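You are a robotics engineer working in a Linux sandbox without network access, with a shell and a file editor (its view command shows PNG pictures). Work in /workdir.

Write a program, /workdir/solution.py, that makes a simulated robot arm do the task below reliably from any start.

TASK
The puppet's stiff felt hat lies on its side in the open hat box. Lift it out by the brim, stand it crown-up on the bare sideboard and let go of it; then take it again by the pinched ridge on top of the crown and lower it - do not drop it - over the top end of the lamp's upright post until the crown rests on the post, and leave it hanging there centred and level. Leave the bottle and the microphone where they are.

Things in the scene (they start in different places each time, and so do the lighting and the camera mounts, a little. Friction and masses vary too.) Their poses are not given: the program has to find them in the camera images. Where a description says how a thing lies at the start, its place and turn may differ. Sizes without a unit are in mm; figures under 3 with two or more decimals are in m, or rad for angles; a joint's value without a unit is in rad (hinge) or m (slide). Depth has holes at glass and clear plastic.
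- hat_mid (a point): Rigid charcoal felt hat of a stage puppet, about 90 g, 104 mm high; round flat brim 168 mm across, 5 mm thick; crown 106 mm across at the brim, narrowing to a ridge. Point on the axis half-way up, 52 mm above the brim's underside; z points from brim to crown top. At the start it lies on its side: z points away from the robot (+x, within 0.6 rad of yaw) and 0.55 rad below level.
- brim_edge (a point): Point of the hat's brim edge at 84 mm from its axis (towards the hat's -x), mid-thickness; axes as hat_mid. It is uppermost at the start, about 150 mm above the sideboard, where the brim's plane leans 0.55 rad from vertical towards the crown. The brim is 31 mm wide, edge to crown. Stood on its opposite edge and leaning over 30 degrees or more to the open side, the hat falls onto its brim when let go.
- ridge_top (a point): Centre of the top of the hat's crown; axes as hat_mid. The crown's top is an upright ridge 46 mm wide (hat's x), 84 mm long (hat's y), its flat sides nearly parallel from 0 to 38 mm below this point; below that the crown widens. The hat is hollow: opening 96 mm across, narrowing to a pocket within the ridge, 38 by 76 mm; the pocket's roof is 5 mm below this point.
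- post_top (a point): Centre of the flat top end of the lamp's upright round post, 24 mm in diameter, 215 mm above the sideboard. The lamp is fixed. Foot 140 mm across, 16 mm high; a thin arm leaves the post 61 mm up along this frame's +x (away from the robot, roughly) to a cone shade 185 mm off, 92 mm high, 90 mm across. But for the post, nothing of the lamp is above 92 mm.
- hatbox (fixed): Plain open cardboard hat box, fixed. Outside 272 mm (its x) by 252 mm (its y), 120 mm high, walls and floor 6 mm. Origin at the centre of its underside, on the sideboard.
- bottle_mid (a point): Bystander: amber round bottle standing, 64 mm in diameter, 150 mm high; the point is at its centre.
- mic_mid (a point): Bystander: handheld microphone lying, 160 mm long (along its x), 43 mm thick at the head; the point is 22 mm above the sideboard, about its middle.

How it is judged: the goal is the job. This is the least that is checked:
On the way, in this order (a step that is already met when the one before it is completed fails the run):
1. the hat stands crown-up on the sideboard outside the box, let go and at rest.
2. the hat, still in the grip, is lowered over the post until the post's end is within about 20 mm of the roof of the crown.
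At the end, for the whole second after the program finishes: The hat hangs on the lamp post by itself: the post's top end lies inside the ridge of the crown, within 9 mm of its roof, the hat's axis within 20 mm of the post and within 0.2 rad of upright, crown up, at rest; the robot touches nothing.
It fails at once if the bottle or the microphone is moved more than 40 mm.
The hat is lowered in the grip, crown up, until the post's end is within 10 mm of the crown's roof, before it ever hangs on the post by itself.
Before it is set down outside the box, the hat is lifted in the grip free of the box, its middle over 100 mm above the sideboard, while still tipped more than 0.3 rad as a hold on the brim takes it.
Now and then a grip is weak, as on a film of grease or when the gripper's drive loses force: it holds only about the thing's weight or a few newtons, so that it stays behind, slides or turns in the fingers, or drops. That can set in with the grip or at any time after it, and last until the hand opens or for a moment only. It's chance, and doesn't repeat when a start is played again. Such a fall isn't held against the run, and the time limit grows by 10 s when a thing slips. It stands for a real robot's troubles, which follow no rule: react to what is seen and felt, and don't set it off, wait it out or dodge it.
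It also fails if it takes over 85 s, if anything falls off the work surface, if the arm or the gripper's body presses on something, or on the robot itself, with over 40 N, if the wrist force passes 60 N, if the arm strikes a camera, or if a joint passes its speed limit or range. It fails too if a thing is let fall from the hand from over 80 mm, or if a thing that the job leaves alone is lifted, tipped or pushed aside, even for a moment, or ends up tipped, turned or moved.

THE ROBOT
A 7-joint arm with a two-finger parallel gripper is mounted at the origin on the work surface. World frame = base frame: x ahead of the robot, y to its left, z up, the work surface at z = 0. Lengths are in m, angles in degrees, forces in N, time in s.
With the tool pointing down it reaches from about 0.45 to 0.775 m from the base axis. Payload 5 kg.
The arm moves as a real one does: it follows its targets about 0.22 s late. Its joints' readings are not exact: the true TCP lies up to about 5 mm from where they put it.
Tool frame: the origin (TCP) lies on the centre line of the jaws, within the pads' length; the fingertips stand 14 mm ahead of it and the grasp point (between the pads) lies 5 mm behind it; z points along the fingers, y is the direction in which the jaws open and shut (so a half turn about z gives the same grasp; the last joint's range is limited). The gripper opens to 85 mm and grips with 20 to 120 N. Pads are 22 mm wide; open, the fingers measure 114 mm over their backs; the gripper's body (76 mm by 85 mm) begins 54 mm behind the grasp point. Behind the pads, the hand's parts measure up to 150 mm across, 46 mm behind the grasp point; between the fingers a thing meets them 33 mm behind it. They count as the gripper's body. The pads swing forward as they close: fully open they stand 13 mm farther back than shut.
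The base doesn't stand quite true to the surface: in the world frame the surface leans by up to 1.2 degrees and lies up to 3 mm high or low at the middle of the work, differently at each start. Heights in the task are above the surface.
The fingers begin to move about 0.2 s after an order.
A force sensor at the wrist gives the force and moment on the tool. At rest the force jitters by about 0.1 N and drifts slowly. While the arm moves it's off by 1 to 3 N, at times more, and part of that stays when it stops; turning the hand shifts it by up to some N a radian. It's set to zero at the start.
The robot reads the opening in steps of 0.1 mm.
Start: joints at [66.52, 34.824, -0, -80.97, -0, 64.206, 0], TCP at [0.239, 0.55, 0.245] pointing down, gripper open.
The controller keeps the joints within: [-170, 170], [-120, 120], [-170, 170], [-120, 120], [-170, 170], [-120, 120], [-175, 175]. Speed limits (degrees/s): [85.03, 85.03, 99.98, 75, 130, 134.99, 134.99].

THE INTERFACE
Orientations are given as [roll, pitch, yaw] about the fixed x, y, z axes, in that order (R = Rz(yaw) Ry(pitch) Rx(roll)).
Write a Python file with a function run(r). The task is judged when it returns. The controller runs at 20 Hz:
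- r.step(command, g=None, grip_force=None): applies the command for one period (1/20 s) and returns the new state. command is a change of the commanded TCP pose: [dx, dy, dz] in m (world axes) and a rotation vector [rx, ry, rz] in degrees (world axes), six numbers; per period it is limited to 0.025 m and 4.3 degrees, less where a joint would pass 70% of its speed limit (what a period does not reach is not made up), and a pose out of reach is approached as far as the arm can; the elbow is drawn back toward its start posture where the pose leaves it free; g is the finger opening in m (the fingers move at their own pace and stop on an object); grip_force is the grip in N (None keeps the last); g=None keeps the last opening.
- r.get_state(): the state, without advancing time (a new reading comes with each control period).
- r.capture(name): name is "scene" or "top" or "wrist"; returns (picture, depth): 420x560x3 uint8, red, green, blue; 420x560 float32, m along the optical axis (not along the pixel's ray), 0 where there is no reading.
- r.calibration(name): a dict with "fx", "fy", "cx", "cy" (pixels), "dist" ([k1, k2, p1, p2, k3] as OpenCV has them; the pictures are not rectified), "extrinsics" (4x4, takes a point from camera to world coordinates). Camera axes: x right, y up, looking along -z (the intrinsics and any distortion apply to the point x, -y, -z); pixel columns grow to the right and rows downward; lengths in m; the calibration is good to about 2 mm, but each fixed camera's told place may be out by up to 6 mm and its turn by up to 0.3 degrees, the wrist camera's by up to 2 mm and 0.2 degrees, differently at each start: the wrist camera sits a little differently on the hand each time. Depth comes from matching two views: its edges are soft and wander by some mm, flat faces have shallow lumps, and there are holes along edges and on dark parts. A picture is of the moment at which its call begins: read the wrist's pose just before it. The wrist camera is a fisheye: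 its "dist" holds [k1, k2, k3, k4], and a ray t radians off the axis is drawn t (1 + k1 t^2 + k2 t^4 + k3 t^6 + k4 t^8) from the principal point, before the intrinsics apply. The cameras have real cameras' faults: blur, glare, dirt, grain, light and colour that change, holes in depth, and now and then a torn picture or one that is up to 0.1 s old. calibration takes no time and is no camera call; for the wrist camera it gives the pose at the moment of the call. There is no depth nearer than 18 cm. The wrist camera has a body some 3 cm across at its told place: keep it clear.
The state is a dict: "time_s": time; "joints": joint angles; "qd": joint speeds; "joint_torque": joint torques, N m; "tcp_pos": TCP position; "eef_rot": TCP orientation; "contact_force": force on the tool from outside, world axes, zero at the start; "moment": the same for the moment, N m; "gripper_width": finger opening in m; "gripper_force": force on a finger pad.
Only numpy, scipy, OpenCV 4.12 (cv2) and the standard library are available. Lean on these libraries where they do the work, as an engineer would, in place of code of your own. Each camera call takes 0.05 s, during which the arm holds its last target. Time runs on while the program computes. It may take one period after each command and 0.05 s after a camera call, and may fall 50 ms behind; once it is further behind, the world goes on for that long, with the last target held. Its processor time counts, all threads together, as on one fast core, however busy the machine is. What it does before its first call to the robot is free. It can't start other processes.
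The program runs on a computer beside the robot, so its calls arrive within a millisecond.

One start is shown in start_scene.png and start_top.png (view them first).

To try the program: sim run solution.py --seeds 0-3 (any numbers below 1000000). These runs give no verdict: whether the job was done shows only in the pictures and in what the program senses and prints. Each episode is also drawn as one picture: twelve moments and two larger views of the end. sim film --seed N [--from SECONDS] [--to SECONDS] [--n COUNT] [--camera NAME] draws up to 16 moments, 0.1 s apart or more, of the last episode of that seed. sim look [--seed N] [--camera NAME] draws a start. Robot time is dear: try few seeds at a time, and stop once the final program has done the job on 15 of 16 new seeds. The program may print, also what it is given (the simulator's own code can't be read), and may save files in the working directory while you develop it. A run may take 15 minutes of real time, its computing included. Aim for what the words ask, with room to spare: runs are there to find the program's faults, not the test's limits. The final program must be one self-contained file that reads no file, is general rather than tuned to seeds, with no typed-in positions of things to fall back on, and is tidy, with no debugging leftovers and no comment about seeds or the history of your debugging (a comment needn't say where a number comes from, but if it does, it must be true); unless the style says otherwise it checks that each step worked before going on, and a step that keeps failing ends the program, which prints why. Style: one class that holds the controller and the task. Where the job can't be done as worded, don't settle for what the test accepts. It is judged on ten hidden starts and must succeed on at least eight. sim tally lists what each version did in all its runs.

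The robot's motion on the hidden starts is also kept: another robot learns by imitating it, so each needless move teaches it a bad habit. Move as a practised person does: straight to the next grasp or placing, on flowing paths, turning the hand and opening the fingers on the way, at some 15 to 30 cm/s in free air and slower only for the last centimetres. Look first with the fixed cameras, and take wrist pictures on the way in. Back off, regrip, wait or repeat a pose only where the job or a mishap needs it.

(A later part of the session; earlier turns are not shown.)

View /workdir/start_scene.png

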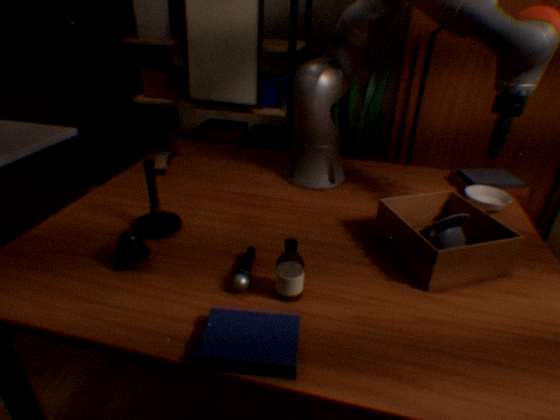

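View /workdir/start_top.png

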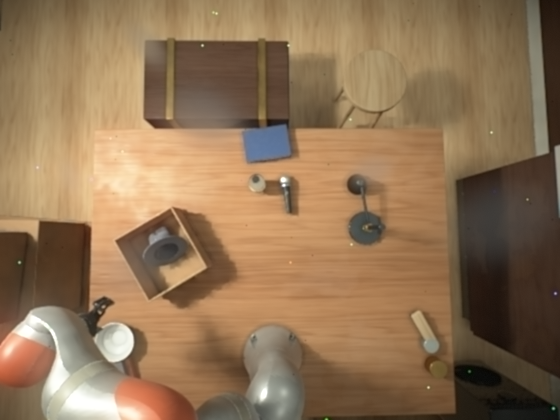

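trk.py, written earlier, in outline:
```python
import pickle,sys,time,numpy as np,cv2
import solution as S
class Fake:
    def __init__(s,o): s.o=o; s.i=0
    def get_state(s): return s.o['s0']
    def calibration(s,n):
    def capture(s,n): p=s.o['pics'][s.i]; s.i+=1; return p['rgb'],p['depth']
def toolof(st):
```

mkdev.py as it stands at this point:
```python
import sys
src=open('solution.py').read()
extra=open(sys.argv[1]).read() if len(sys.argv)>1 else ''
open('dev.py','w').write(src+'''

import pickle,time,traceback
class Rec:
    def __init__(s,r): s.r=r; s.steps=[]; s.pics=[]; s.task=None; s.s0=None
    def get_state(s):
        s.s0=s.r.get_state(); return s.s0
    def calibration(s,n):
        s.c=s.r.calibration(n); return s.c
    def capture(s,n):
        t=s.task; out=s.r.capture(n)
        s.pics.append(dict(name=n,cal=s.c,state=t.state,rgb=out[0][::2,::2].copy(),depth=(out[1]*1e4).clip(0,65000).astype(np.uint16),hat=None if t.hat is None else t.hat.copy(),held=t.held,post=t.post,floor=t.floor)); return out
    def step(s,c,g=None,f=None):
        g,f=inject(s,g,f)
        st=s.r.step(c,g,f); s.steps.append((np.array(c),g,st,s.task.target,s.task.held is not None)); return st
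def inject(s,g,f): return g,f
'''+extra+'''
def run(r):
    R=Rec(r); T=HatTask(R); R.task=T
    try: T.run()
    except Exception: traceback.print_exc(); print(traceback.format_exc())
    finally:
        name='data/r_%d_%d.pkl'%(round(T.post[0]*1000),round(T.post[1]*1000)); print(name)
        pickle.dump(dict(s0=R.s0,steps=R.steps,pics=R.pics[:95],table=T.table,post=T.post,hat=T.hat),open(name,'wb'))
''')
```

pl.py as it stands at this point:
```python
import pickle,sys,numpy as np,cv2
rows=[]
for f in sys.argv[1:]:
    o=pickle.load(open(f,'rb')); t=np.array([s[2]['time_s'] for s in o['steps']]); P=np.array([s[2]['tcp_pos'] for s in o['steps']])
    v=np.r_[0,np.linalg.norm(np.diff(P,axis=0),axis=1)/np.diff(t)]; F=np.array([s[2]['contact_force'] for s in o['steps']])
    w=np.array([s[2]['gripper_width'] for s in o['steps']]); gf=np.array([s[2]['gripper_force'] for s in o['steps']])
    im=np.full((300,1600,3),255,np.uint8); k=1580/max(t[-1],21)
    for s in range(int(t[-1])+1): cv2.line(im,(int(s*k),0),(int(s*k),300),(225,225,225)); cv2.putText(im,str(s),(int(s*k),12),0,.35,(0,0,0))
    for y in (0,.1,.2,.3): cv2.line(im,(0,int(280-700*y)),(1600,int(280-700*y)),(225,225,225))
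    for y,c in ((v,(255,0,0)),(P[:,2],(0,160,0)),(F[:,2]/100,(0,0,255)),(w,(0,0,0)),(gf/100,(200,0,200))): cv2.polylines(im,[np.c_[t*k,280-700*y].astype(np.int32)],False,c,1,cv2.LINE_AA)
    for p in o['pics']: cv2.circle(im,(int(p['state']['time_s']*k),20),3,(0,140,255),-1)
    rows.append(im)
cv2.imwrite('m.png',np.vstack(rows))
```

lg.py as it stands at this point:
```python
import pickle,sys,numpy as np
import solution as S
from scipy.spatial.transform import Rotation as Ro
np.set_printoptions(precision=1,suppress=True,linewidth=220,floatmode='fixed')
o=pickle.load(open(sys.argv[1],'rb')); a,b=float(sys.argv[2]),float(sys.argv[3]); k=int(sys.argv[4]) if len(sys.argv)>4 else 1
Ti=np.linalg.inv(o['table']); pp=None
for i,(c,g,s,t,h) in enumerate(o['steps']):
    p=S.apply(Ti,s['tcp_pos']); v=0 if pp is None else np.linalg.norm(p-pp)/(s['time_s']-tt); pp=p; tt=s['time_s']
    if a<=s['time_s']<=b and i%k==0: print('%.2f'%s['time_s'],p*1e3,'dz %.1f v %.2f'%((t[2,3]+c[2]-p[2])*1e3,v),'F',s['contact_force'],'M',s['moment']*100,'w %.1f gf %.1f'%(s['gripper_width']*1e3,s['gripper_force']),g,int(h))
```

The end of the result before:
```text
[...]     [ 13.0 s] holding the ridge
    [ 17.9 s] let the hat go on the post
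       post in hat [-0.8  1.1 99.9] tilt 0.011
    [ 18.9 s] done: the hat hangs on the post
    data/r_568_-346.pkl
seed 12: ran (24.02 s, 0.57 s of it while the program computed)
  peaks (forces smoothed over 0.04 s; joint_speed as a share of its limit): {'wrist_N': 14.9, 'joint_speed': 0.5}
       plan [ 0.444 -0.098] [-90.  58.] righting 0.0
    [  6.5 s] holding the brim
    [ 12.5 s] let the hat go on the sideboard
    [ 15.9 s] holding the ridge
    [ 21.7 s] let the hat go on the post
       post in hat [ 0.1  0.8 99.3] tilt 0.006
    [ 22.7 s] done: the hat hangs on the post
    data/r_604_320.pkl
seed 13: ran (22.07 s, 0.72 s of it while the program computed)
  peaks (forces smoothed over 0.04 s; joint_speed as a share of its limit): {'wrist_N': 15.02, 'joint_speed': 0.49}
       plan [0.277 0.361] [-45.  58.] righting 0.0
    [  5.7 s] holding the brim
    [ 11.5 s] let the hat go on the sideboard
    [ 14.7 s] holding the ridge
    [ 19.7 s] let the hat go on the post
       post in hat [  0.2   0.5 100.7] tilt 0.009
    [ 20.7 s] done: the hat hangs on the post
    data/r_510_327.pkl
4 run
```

```bash
cd /workdir; export OMP_NUM_THREADS=1 OPENBLAS_NUM_THREADS=1; cat > d3.py <<'E'
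import sys,glob,time
from trk import *
np.set_printoptions(precision=3,suppress=True,floatmode='maxprec')
ims=[]
for f in sys.argv[1:]:
    o,F,T=load(f); T.state=o['s0']
    pc=T.plan_carry
    def spy(*a):
        p=pc(*a); print('    carry to',a[2][:3,3],'head %.0f side %.0f'%(np.degrees(S.azimuth(a[2][:3,2])),a[3][1,2]),None if p is None else (len(p.poses),round(p.risk,2))); return p
    if len(sys.argv)<4: T.plan_carry=spy
    t=time.process_time(); path,pl,e=T.plan_brim_grasp(); t=time.process_time()-t; H=T.righted(T.hat,e); held=np.linalg.inv(path.poses[-1])@H
    c=pc(path.poses[-1],path.joints,T.leaning_pose(held,*pl),held)
    print(f,'%.2fs'%t,pl[0],np.degrees(pl[1:]),e,len(path.poses),len(c.poses),round(path.risk,2),round(c.risk,2))
    if len(sys.argv)<4:
        for cst,p in T.placings(path.poses[-1],held): print('  ',round(cst,2),p[0],np.degrees(p[1:]))
    h=sum((T.distances[...,k]==0)*25 for k in range(10)).astype(np.uint8); im=cv2.applyColorMap(h,cv2.COLORMAP_TURBO); im[T.bare]=(70,70,70)
    for P,col in ((path.poses[:,:3,3],(255,255,255)),(c.poses[:,:3,3],(0,255,255)),(S.apply(T.hat,S.HAT_SPHERES[:,:3]),(255,0,255)),(S.apply(c.poses[-1]@held,S.HAT_SPHERES[:,:3]),(255,0,255)),(S.apply(c.poses[-1],S.HAND_SPHERES[:,:3]),(0,0,255))):
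        im[T.cells(P)]=col
    ims.append(cv2.resize(im[::-1,::-1][30:210,50:310],None,fx=1.7,fy=1.7,interpolation=0))
ims+=[ims[0]*0]*(-len(ims)%4)
cv2.imwrite('m.png',np.vstack([np.hstack(ims[i:i+4]) for i in range(0,len(ims),4)]))
E
python3 d3.py data/r_510_327.pkl; rm data/r_582_404.pkl data/r_534_-274.pkl; python3 d3.py data/r_*.pkl
```

View /workdir/m.png

```text
    carry to [0.217 0.377 0.087] head -15 side 1 None
    carry to [0.223 0.392 0.087] head -30 side 1 (91, 0.0)
    carry to [0.233 0.405 0.087] head -45 side 1 (91, 0.0)
    carry to [0.217 0.377 0.087] head -15 side -1 None
    carry to [0.223 0.392 0.087] head -30 side -1 None
    carry to [0.242 0.434 0.087] head 0 side -1 None
    carry to [0.308 0.307 0.087] head 120 side -1 None
    carry to [ 0.367 -0.408  0.087] head 15 side -1 (83, np.float64(0.04))
    carry to [ 0.374 -0.423  0.087] head 30 side -1 (81, np.float64(0.05))
data/r_510_327.pkl 0.59s [0.277 0.361] [-45.  58.] 0.0 80 91 0.0 0.0
   0.61 [0.277 0.361] [-15.  58.]
   0.61 [0.277 0.361] [-30.  58.]
   0.64 [0.277 0.361] [-45.  58.]
   0.66 [0.277 0.361] [-60.  58.]
   0.68 [0.277 0.361] [-75.  58.]
   0.74 [0.304 0.434] [ 0. 58.]
   0.74 [0.277 0.361] [-90.  52.]
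   0.74 [0.277 0.361] [120.  58.]
   0.77 [0.277 0.361] [135.  58.]
   0.78 [ 0.428 -0.392] [15. 58.]
   0.8 [0.277 0.361] [-105.   46.]
   0.81 [ 0.428 -0.392] [30. 58.]
   0.82 [0.277 0.361] [-120.   46.]
   0.83 [ 0.428 -0.392] [45. 58.]
   0.83 [0.277 0.361] [-135.   46.]
   0.86 [ 0.428 -0.392] [60. 58.]
   0.86 [0.277 0.361] [-150.   46.]
   0.87 [0.318 0.455] [105.  58.]
   0.89 [ 0.341 -0.372] [75. 58.]
   0.9 [0.244 0.384] [-165.   52.]
   0.92 [0.376 0.537] [90. 58.]
   0.95 [0.277 0.361] [150.  40.]
   0.96 [ 0.277 -0.361] [-180.   58.]
   1.02 [0.244 0.384] [165.  40.]
data/r_480_235.pkl 0.66s [0.455 0.02 ] [90. 46.] 0.1 102 73 0.0 0.0
data/r_488_-273.pkl 0.44s [ 0.451 -0.059] [-120.   46.] 0.0 60 79 0.0 0.0
data/r_506_-373.pkl 0.32s [ 0.434 -0.137] [-90.  58.] 0.0 62 87 0.0 0.0
data/r_510_327.pkl 0.63s [0.277 0.361] [-45.  58.] 0.0 80 91 0.0 0.0
data/r_512_284.pkl 0.66s [0.453 0.04 ] [90. 46.] 0.0 100 73 0.0 0.0
data/r_539_-281.pkl 0.65s [ 0.451 -0.059] [-90.  52.] 0.0 55 73 0.0 0.0
data/r_549_-283.pkl 0.45s [ 0.453 -0.04 ] [-90.  46.] 0.0 51 72 0.0 0.0
data/r_549_350.pkl 0.60s [0.412 0.192] [-60.  58.] 0.0 80 90 0.0 0.0
data/r_568_-346.pkl 0.47s [ 0.439 -0.118] [-105.   52.] 0.0 62 84 0.0 0.0
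data/r_591_399.pkl 0.99s [0.416 0.24 ] [105.  58.] 0.1 99 91 0.0 0.0
data/r_594_378.pkl 0.76s [0.517 0.115] [-45.  58.] 0.0 91 90 0.0 0.0
data/r_604_320.pkl 0.69s [ 0.444 -0.098] [-90.  58.] 0.0 100 95 0.0 0.0
data/r_612_-326.pkl 0.16s [ 0.451 -0.059] [-75.  58.] 0.1 60 83 0.0 0.0
data/r_614_-244.pkl 0.58s [0.455 0.02 ] [-75.  52.] 0.1 56 82 0.0 0.0
```

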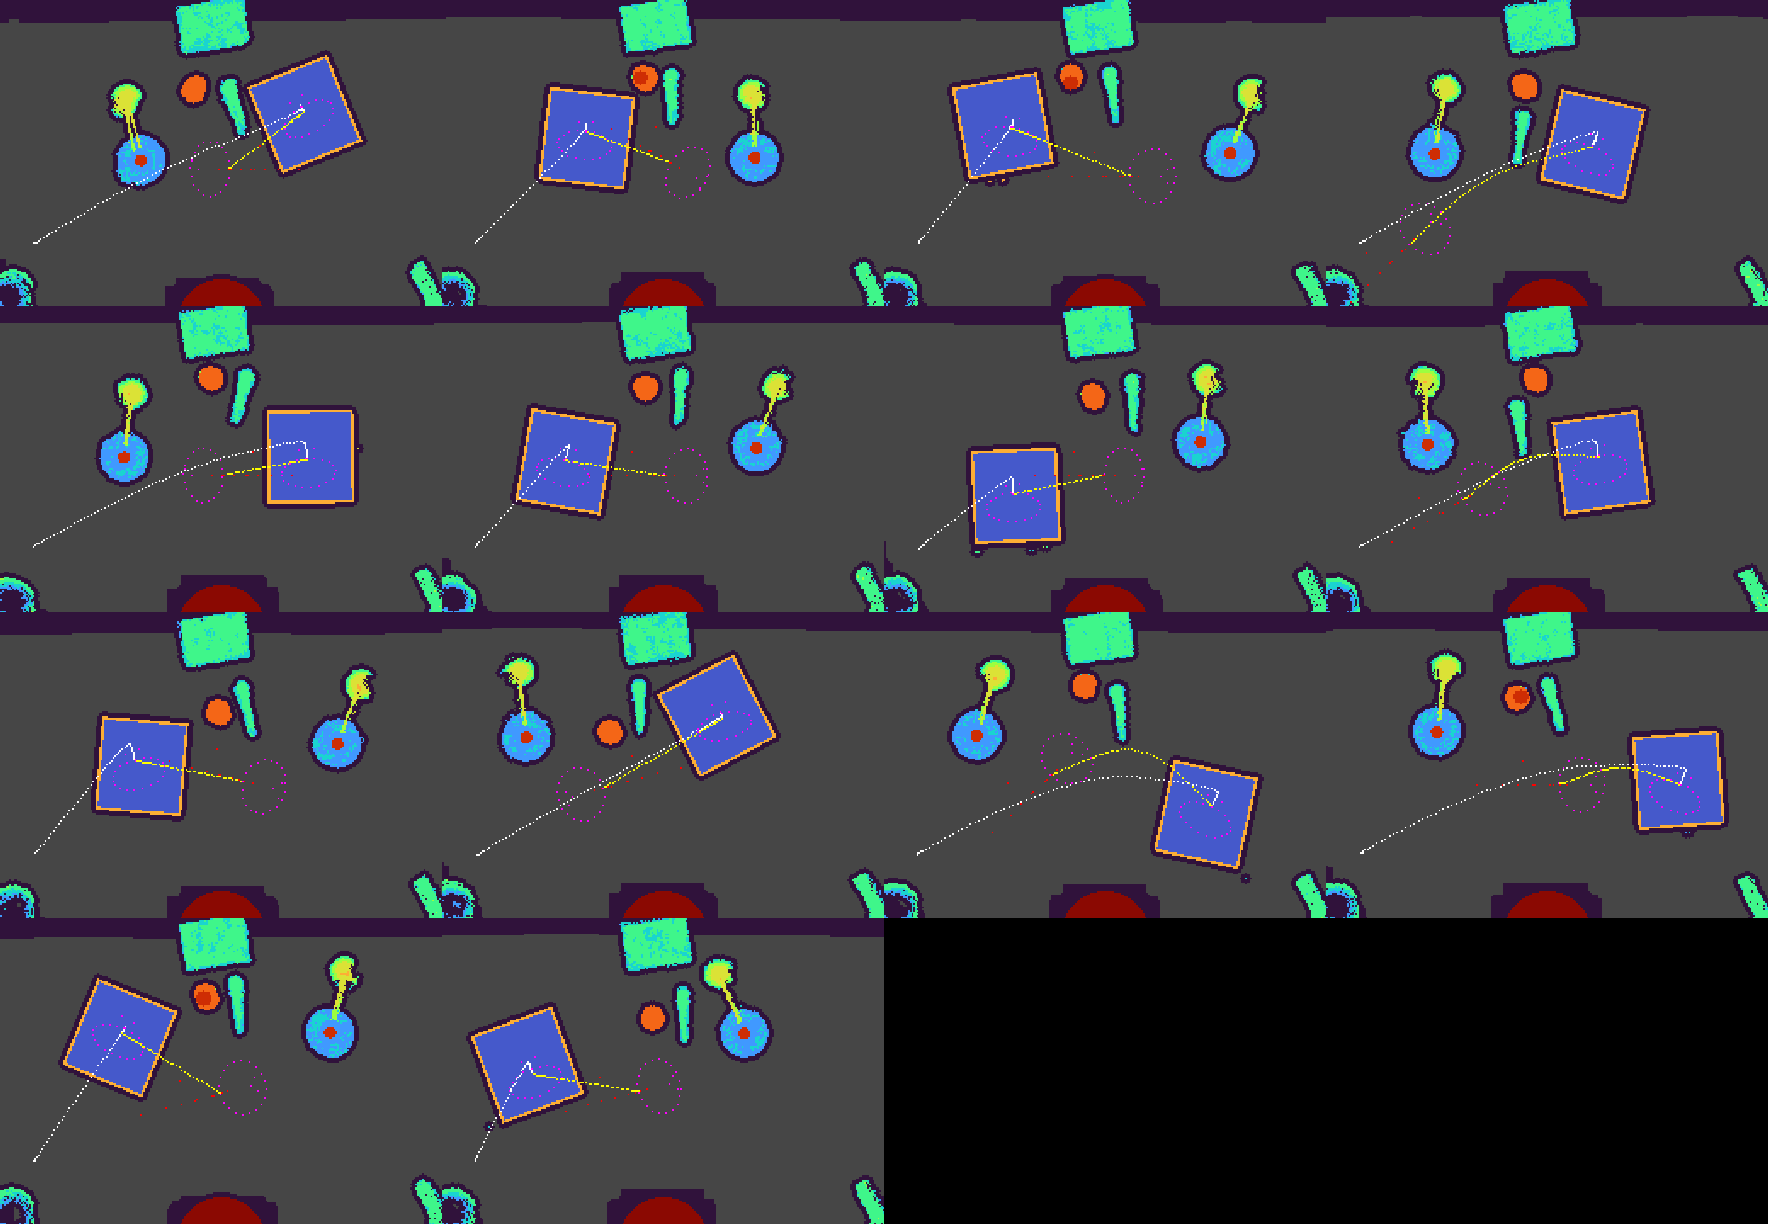

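```bash
cd /workdir; cat > inj_base.py <<'E'
def inject(s,g,f):
    T=s.task
    if not hasattr(s,'todo'):
        s.todo=list(min(PLAN.items(),key=lambda kv:np.linalg.norm(np.array(kv[0])/1000-T.post[:2]))[1]); s.n=0; s.busy=0
    s.n=s.n+1 if T.held is not None else 0
    if s.busy:
        s.busy-=1
        if s.busy==0: return (0.0 if g is None else g),f
        return None,f
    if s.todo and T.held is not None and (T.grip_width<.02)==(s.todo[0][0]=='brim') and s.n>=s.todo[0][1]:
        k,n,extra,s.busy=s.todo.pop(0); print('   INJECT',k,n,'at %.2f'%T.state['time_s'],T.tool()[:3,3].round(3)); return T.grip_width+extra,f
    return g,f
_f=HatTask.find_hat
def _g(s,v,t):
    h=_f(s,v,t)
    if len(t)>2: print('   find',None if h is None else (h[:3,3].round(3),h[:3,2].round(2),'box %.3f'%s.box_distance(h[:3,3])))
    return h
HatTask.find_hat=_g
E
(cat dbg.py inj_base.py; echo "PLAN={(539,-281):[('brim',1,.004,6),('ridge',14,.006,5)],(512,284):[('brim',22,.004,5),('ridge',30,.006,5)],(506,-373):[('brim',45,.004,5),('ridge',48,.006,5)],(612,-326):[('brim',32,.004,5),('ridge',8,.002,1)]}") > inj.py; python3 mkdev.py inj.py; sim run dev.py --seeds 2,3,4,6 | grep -v -E "printed"
```

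```text
seed 2: ran (28.26 s, 1.41 s of it while the program computed)
  peaks (forces smoothed over 0.04 s; joint_speed as a share of its limit): {'wrist_N': 15.53, 'joint_speed': 0.5}
       plan [ 0.451 -0.059] [-90.  52.] righting 0.0
    [  4.3 s] holding the brim
       INJECT brim 1 at 4.27 [0.506 0.282 0.143]
    [  4.9 s] mishap: the hat has slipped from the fingers
       find (array([0.463, 0.293, 0.08 ]), array([ 0.82, -0.23, -0.53]), 'box -0.105')
    [  5.5 s] found the hat, tipped 122 degrees
       plan [ 0.451 -0.059] [-90.  52.] righting 0.0
    [  8.5 s] holding the brim
    [ 13.2 s] let the hat go on the sideboard
    [ 16.4 s] holding the ridge
       INJECT ridge 14 at 17.02 [ 0.456 -0.065  0.157]
    [ 17.7 s] mishap: the hat has slipped from the fingers
       find (array([ 0.453, -0.073, -0.001]), array([-0.01,  0.01,  1.  ]), 'box 0.235')
    [ 18.3 s] found the hat, tipped 1 degrees
    [ 21.1 s] holding the ridge
    [ 25.9 s] let the hat go on the post
       post in hat [-0.9  0.6 98.9] tilt 0.010
    [ 26.9 s] done: the hat hangs on the post
    data/r_539_-281.pkl
seed 3: ran (32.25 s, 1.1 s of it while the program computed)
  peaks (forces smoothed over 0.04 s; joint_speed as a share of its limit): {'wrist_N': 24.21, 'joint_speed': 0.49}
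       plan [0.453 0.04 ] [90. 46.] righting 0.0
    [  6.5 s] holding the brim
       INJECT brim 22 at 7.59 [ 0.499 -0.242  0.296]
    [  8.1 s] mishap: the hat has slipped from the fingers
       find (array([ 0.464, -0.301,  0.007]), array([-0.02, -0.01,  1.  ]), 'box -0.088')
    [  8.7 s] found the hat, tipped 1 degrees
    [ 12.0 s] holding the ridge
       INJECT ridge 30 at 13.57 [ 0.501 -0.159  0.269]
    [ 14.2 s] mishap: the hat has slipped from the fingers
       find (array([ 0.481, -0.084,  0.063]), array([-0.08,  0.72,  0.69]), 'box 0.053')
    [ 15.0 s] found the hat, tipped 46 degrees
    [ 18.1 s] holding the ridge
    [ 21.8 s] put the hat down
       post in hat [268.1 -44.6 212.7] tilt 0.011
    [ 24.9 s] holding the ridge
    [ 29.9 s] let the hat go on the post
       post in hat [-0.  -0.6 99. ] tilt 0.011
    [ 30.9 s] done: the hat hangs on the post
    data/r_512_284.pkl
seed 4: ran (24.22 s, 0.88 s of it while the program computed)
  peaks (forces smoothed over 0.04 s; joint_speed as a share of its limit): {'wrist_N': 7.55, 'joint_speed': 0.58}
       plan [ 0.434 -0.137] [-90.  58.] righting 0.0
    [  4.4 s] holding the brim
       INJECT brim 45 at 6.58 [0.531 0.157 0.302]
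    [  7.1 s] mishap: the hat has slipped from the fingers
       find (array([0.535, 0.034, 0.072]), array([ 0.5 , -0.69, -0.52]), 'box 0.129')
    [  7.7 s] found the hat, tipped 121 degrees
       plan [ 0.464 -0.124] [-90.  52.] righting 0.0
    [ 11.6 s] holding the brim
    [ 15.6 s] let the hat go on the sideboard
    [ 18.9 s] holding the ridge
       INJECT ridge 48 at 21.40 [ 0.503 -0.355  0.332]
    [ 22.0 s] mishap: the hat has slipped from the fingers
       find (array([ 0.505, -0.37 ,  0.115]), array([ 0.01, -0.  ,  1.  ]), 'box 0.519')
    [ 22.6 s] found the hat, tipped 0 degrees
    [ 22.6 s] giving up: no clear way to the ridge
    data/r_506_-373.pkl
seed 6: ran (25.99 s, 0.49 s of it while the program computed)
  peaks (forces smoothed over 0.04 s; joint_speed as a share of its limit): {'wrist_N': 27.71, 'joint_speed': 0.54}
       plan [ 0.451 -0.059] [-75.  58.] righting 0.1
    [  4.4 s] holding the brim
       INJECT brim 32 at 5.94 [0.588 0.249 0.313]
    [  6.5 s] mishap: the hat has slipped from the fingers
       find (array([0.624, 0.317, 0.005]), array([-0.01,  0.04,  1.  ]), 'box -0.099')
    [  7.1 s] found the hat, tipped 3 degrees
    [ 10.3 s] holding the ridge
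       INJECT ridge 8 at 10.69 [0.627 0.322 0.106]
    [ 15.0 s] put the hat down
       post in hat [-217.2  316.4  218.4] tilt 0.016
    [ 17.9 s] holding the ridge
    [ 23.6 s] let the hat go on the post
       post in hat [ 0.3 -1.1 99.1] tilt 0.006
    [ 24.6 s] done: the hat hangs on the post
    data/r_612_-326.pkl
seed 2 drawn, picture: /workdir/pics/film_28_2.png
seed 3 drawn, picture: /workdir/pics/film_28_3.png
seed 4 drawn, picture: /workdir/pics/film_28_4.png
seed 6 drawn, picture: /workdir/pics/film_28_6.png
4 run
```

```bash
cd /workdir; export OMP_NUM_THREADS=1 OPENBLAS_NUM_THREADS=1; python3 pl.py data/r_539_-281.pkl data/r_512_284.pkl data/r_612_-326.pkl; python3 lg.py data/r_612_-326.pkl 10.6 11.4;  python3 lg.py data/r_612_-326.pkl 14.2 15; python3 trk.py data/r_612_-326.pkl | tail -26; python3 pl.py data/r_539_-281.pkl data/r_512_284.pkl data/r_612_-326.pkl
```

View /workdir/m.png

View /workdir/pics/film_28_3.png

```text
10.64 [626.7 321.7 101.0] dz 25.2 v 0.07 F [-0.8 -0.8 -1.7] M [-1.6  0.3 -1.6] w 46.8 gf 22.5 None 1
10.69 [626.7 321.7 105.7] dz 31.9 v 0.09 F [-0.7 -0.6 -2.1] M [-1.3  0.7 -2.3] w 46.8 gf 22.5 None 1
10.74 [626.7 321.7 111.9] dz 38.7 v 0.12 F [-0.6 -0.2 -2.8] M [-1.4  0.2 -1.2] w 46.8 gf 22.5 0.048827 1
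10.79 [626.8 321.8 119.7] dz 44.9 v 0.16 F [-0.3 -0.4 -2.4] M [-0.8 -0.7 -0.4] w 46.8 gf 22.5 0.0 1
10.84 [626.9 321.8 129.0] dz 49.5 v 0.19 F [-0.1  0.0 -2.0] M [-1.3 -0.9  0.1] w 46.8 gf 22.5 None 1
10.89 [627.0 321.9 139.8] dz 52.7 v 0.22 F [-0.4 -0.3 -1.0] M [-0.9  0.7 -2.0] w 46.8 gf 22.5 None 1
10.94 [627.1 321.9 151.7] dz 54.4 v 0.24 F [-1.0 -0.1  0.0] M [-1.3  0.1 -1.9] w 48.8 gf 0.0 None 1
10.99 [627.2 322.0 164.3] dz 54.5 v 0.25 F [-0.2  0.1 -0.8] M [-5.2 -1.0 -0.2] w 46.0 gf 22.6 None 1
11.04 [627.3 322.0 177.3] dz 53.0 v 0.26 F [-0.7  0.4  0.3] M [ 0.0 -1.1 -1.0] w 45.9 gf 22.7 None 1
11.09 [627.4 322.0 190.3] dz 49.8 v 0.26 F [-0.8  0.5  0.1] M [ 0.4 -0.1 -1.2] w 45.9 gf 22.7 None 1
11.14 [627.3 321.6 202.8] dz 45.2 v 0.25 F [1.2 0.8 0.2] M [ 4.5 -3.5 -0.0] w 45.9 gf 22.7 None 1
11.19 [626.6 320.5 214.6] dz 39.6 v 0.24 F [ 1.1  0.8 -0.1] M [ 7.3 -5.2  0.2] w 45.9 gf 22.7 None 1
11.24 [625.1 317.9 225.3] dz 33.5 v 0.22 F [0.2 1.0 0.6] M [ 6.5 -5.2 -1.1] w 45.9 gf 22.7 None 1
11.29 [622.8 313.6 234.6] dz 27.3 v 0.21 F [-0.2  1.0  1.0] M [ 7.1 -4.8 -1.2] w 45.9 gf 22.7 None 1
11.34 [619.8 307.8 242.6] dz 21.7 v 0.21 F [0.4 1.3 0.8] M [ 4.7 -3.9 -0.9] w 45.9 gf 22.7 None 1
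11.39 [616.2 300.9 249.1] dz 16.8 v 0.20 F [-0.5  1.0  0.6] M [ 3.5 -2.8 -1.4] w 45.9 gf 22.7 None 1
14.24 [476.1  42.3 104.0] dz -1.8 v 0.01 F [-0.2  0.0 -0.6] M [ 1.4 -1.1 -0.6] w 45.9 gf 22.7 None 1
14.29 [476.1  42.3 103.6] dz -1.7 v 0.01 F [-0.3  0.2 -0.6] M [ 1.4 -1.5 -0.1] w 45.9 gf 22.7 None 1
14.34 [476.1  42.4 103.2] dz -1.7 v 0.01 F [-0.1  0.3 -0.5] M [ 2.6 -1.9 -0.2] w 45.9 gf 22.7 None 1
14.39 [476.1  42.4 102.7] dz -1.7 v 0.01 F [-0.3  0.2 -0.6] M [ 1.4 -2.3  0.4] w 45.9 gf 22.7 None 1
14.44 [476.1  42.4 102.3] dz -1.7 v 0.01 F [-0.4  0.5 -0.8] M [ 1.8 -2.0 -0.3] w 45.9 gf 22.7 None 1
14.49 [476.1  42.4 101.9] dz -1.7 v 0.01 F [-0.1  0.1 -0.4] M [ 1.0 -1.6 -1.1] w 45.9 gf 22.7 None 1
14.54 [476.1  42.4 101.5] dz -1.7 v 0.01 F [-0.7 -0.1  1.1] M [-3.5 -3.5 -2.4] w 45.9 gf 22.9 None 1
14.59 [476.1  42.4 101.2] dz -1.8 v 0.01 F [-3.9 -0.1 17.7] M [-12.0  73.4  -3.5] w 45.9 gf 24.2 None 1
14.64 [476.2  42.4 101.0] dz 1.7 v 0.00 F [-6.7 -0.5 29.1] M [-21.0 140.8  -5.2] w 45.9 gf 25.0 None 1
14.69 [476.2  42.4 101.0] dz 0.7 v 0.00 F [-6.4 -0.6 25.2] M [-20.4 130.9  -4.0] w 45.9 gf 24.4 None 1
14.74 [476.2  42.4 101.2] dz 0.5 v 0.00 F [-2.7 -0.3  8.5] M [-8.4 41.7 -2.7] w 45.9 gf 23.1 0.085 0
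14.79 [476.2  42.4 101.3] dz 0.4 v 0.00 F [-0.8  0.1  1.3] M [-3.1  2.5 -1.7] w 45.9 gf 22.7 0.085 0
14.84 [476.1  42.4 101.4] dz 0.3 v 0.00 F [-0.4  0.0 -0.5] M [-0.6 -2.3 -0.9] w 45.9 gf 22.6 0.085 0
14.89 [476.1  42.4 101.5] dz 0.2 v 0.00 F [-0.5  0.1 -0.4] M [ 0.6 -1.7 -0.8] w 45.9 gf 22.6 0.085 0
14.94 [476.1  42.4 101.6] dz 0.2 v 0.00 F [-0.3  0.2  0.5] M [-0.2 -2.2 -0.3] w 51.7 gf 0.0 0.085 0
14.99 [476.1  42.4 101.6] dz 0.1 v 0.00 F [-0.3  0.2  0.4] M [ 0.1 -2.5 -0.5] w 58.9 gf 0.0 0.085 0
survey hat [586.5 303.4  81.2] [ 44.6 -19.9 -29.9] post [ 614.3 -320.0  215.0]
2.24 free ok  [588.9 301.9  80.3] [ 44.6 -20.1 -29.8] yaw 148.4 ev 375 4 floor 1.6 21ms
2.44 free ok  [589.5 302.0  80.8] [ 44.6 -20.1 -29.8] yaw 155.0 ev 413 16 floor 1.5 19ms
7.09 free BAD [557.3 186.8 231.0] [ 41.3 -39.3   6.2] yaw -30.6 ev 0 538 floor 1.5 14ms
8.54 free ok  [626.6 322.4   7.6] [ 0.1 -0.4 57.3] yaw 161.7 ev 328 1 floor 1.7 18ms
8.74 free ok  [626.7 321.9   7.4] [ 0.6 -0.8 57.3] yaw 160.0 ev 300 1 floor 1.8 19ms
12.39 held ok  [ 1.3  2.1 99.9] [ -0.7  -0.0 -57.3] yaw -92.4 ev 170 6 floor 1.4 | d 428  19ms
12.74 held ok  [  1.3   2.2 100.0] [ -0.7   0.0 -57.3] yaw -91.3 ev 169 6 floor 1.3 | d 390  19ms
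13.09 held ok  [  1.4   2.2 100.0] [ -0.8  -0.0 -57.3] yaw -91.8 ev 171 6 floor 1.4 | d 388  19ms
13.44 held ok  [  1.4   2.1 100.0] [ -0.8   0.0 -57.3] yaw -91.0 ev 171 5 floor 1.5 | d 388  20ms
15.74 free ok  [479.0  41.4   0.6] [-0.7 -0.7 57.3] yaw 166.5 ev 305 0 floor 1.5 19ms
15.94 free ok  [478.6  41.3   0.6] [-0.3 -0.8 57.3] yaw 165.6 ev 306 0 floor 1.5 20ms
16.14 free ok  [478.8  41.5   0.6] [-0.5 -0.8 57.3] yaw 166.6 ev 307 0 floor 1.6 20ms
16.34 free ok  [478.7  41.3   0.7] [-0.1 -0.8 57.3] yaw 166.3 ev 303 0 floor 1.6 20ms
18.64 held ok  [ 0.1  1.9 83.9] [  0.5  -0.0 -57.3] yaw -88.2 ev 140 5 floor 1.5 | d 385  19ms
19.34 held ok  [ 0.3  1.8 83.9] [  0.7   0.0 -57.3] yaw -92.7 ev 138 5 floor 1.4 | d 379  18ms
19.99 held ok  [ 0.6  2.3 83.8] [  0.8   0.0 -57.3] yaw -94.6 ev 137 6 floor 1.0 | d 261 post [ 612.7 -325.7  216.1] 22 0 1 23ms
20.19 held ok  [ 0.1  2.3 83.9] [  0.7  -0.0 -57.3] yaw -93.9 ev 138 6 floor 0.9 | d 216 post [ 612.3 -325.8  215.9] 73 0 1 23ms
20.39 held ok  [ 0.4  2.7 83.8] [  0.8  -0.1 -57.3] yaw -90.7 ev 139 6 floor 0.9 | d 181 post [ 611.9 -325.8  215.9] 99 0 1 23ms
21.09 held ok  [ 0.5  2.3 84.0] [  0.5  -0.1 -57.3] yaw -92.9 ev 138 6 floor 0.7 | d 48  19ms
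21.74 held ok  [ 0.3  2.1 83.9] [  0.8  -0.0 -57.3] yaw -92.5 ev 140 5 floor 0.8 | d 2  19ms
24.44 free ok  [ 611.7 -326.2  116.8] [-0.4  0.0 57.3] yaw 97.4 ev 279 4 floor 0.9 20ms
24.64 free ok  [ 611.7 -326.1  116.9] [-0.2 -0.0 57.3] yaw 96.9 ev 284 5 floor 0.9 20ms
```

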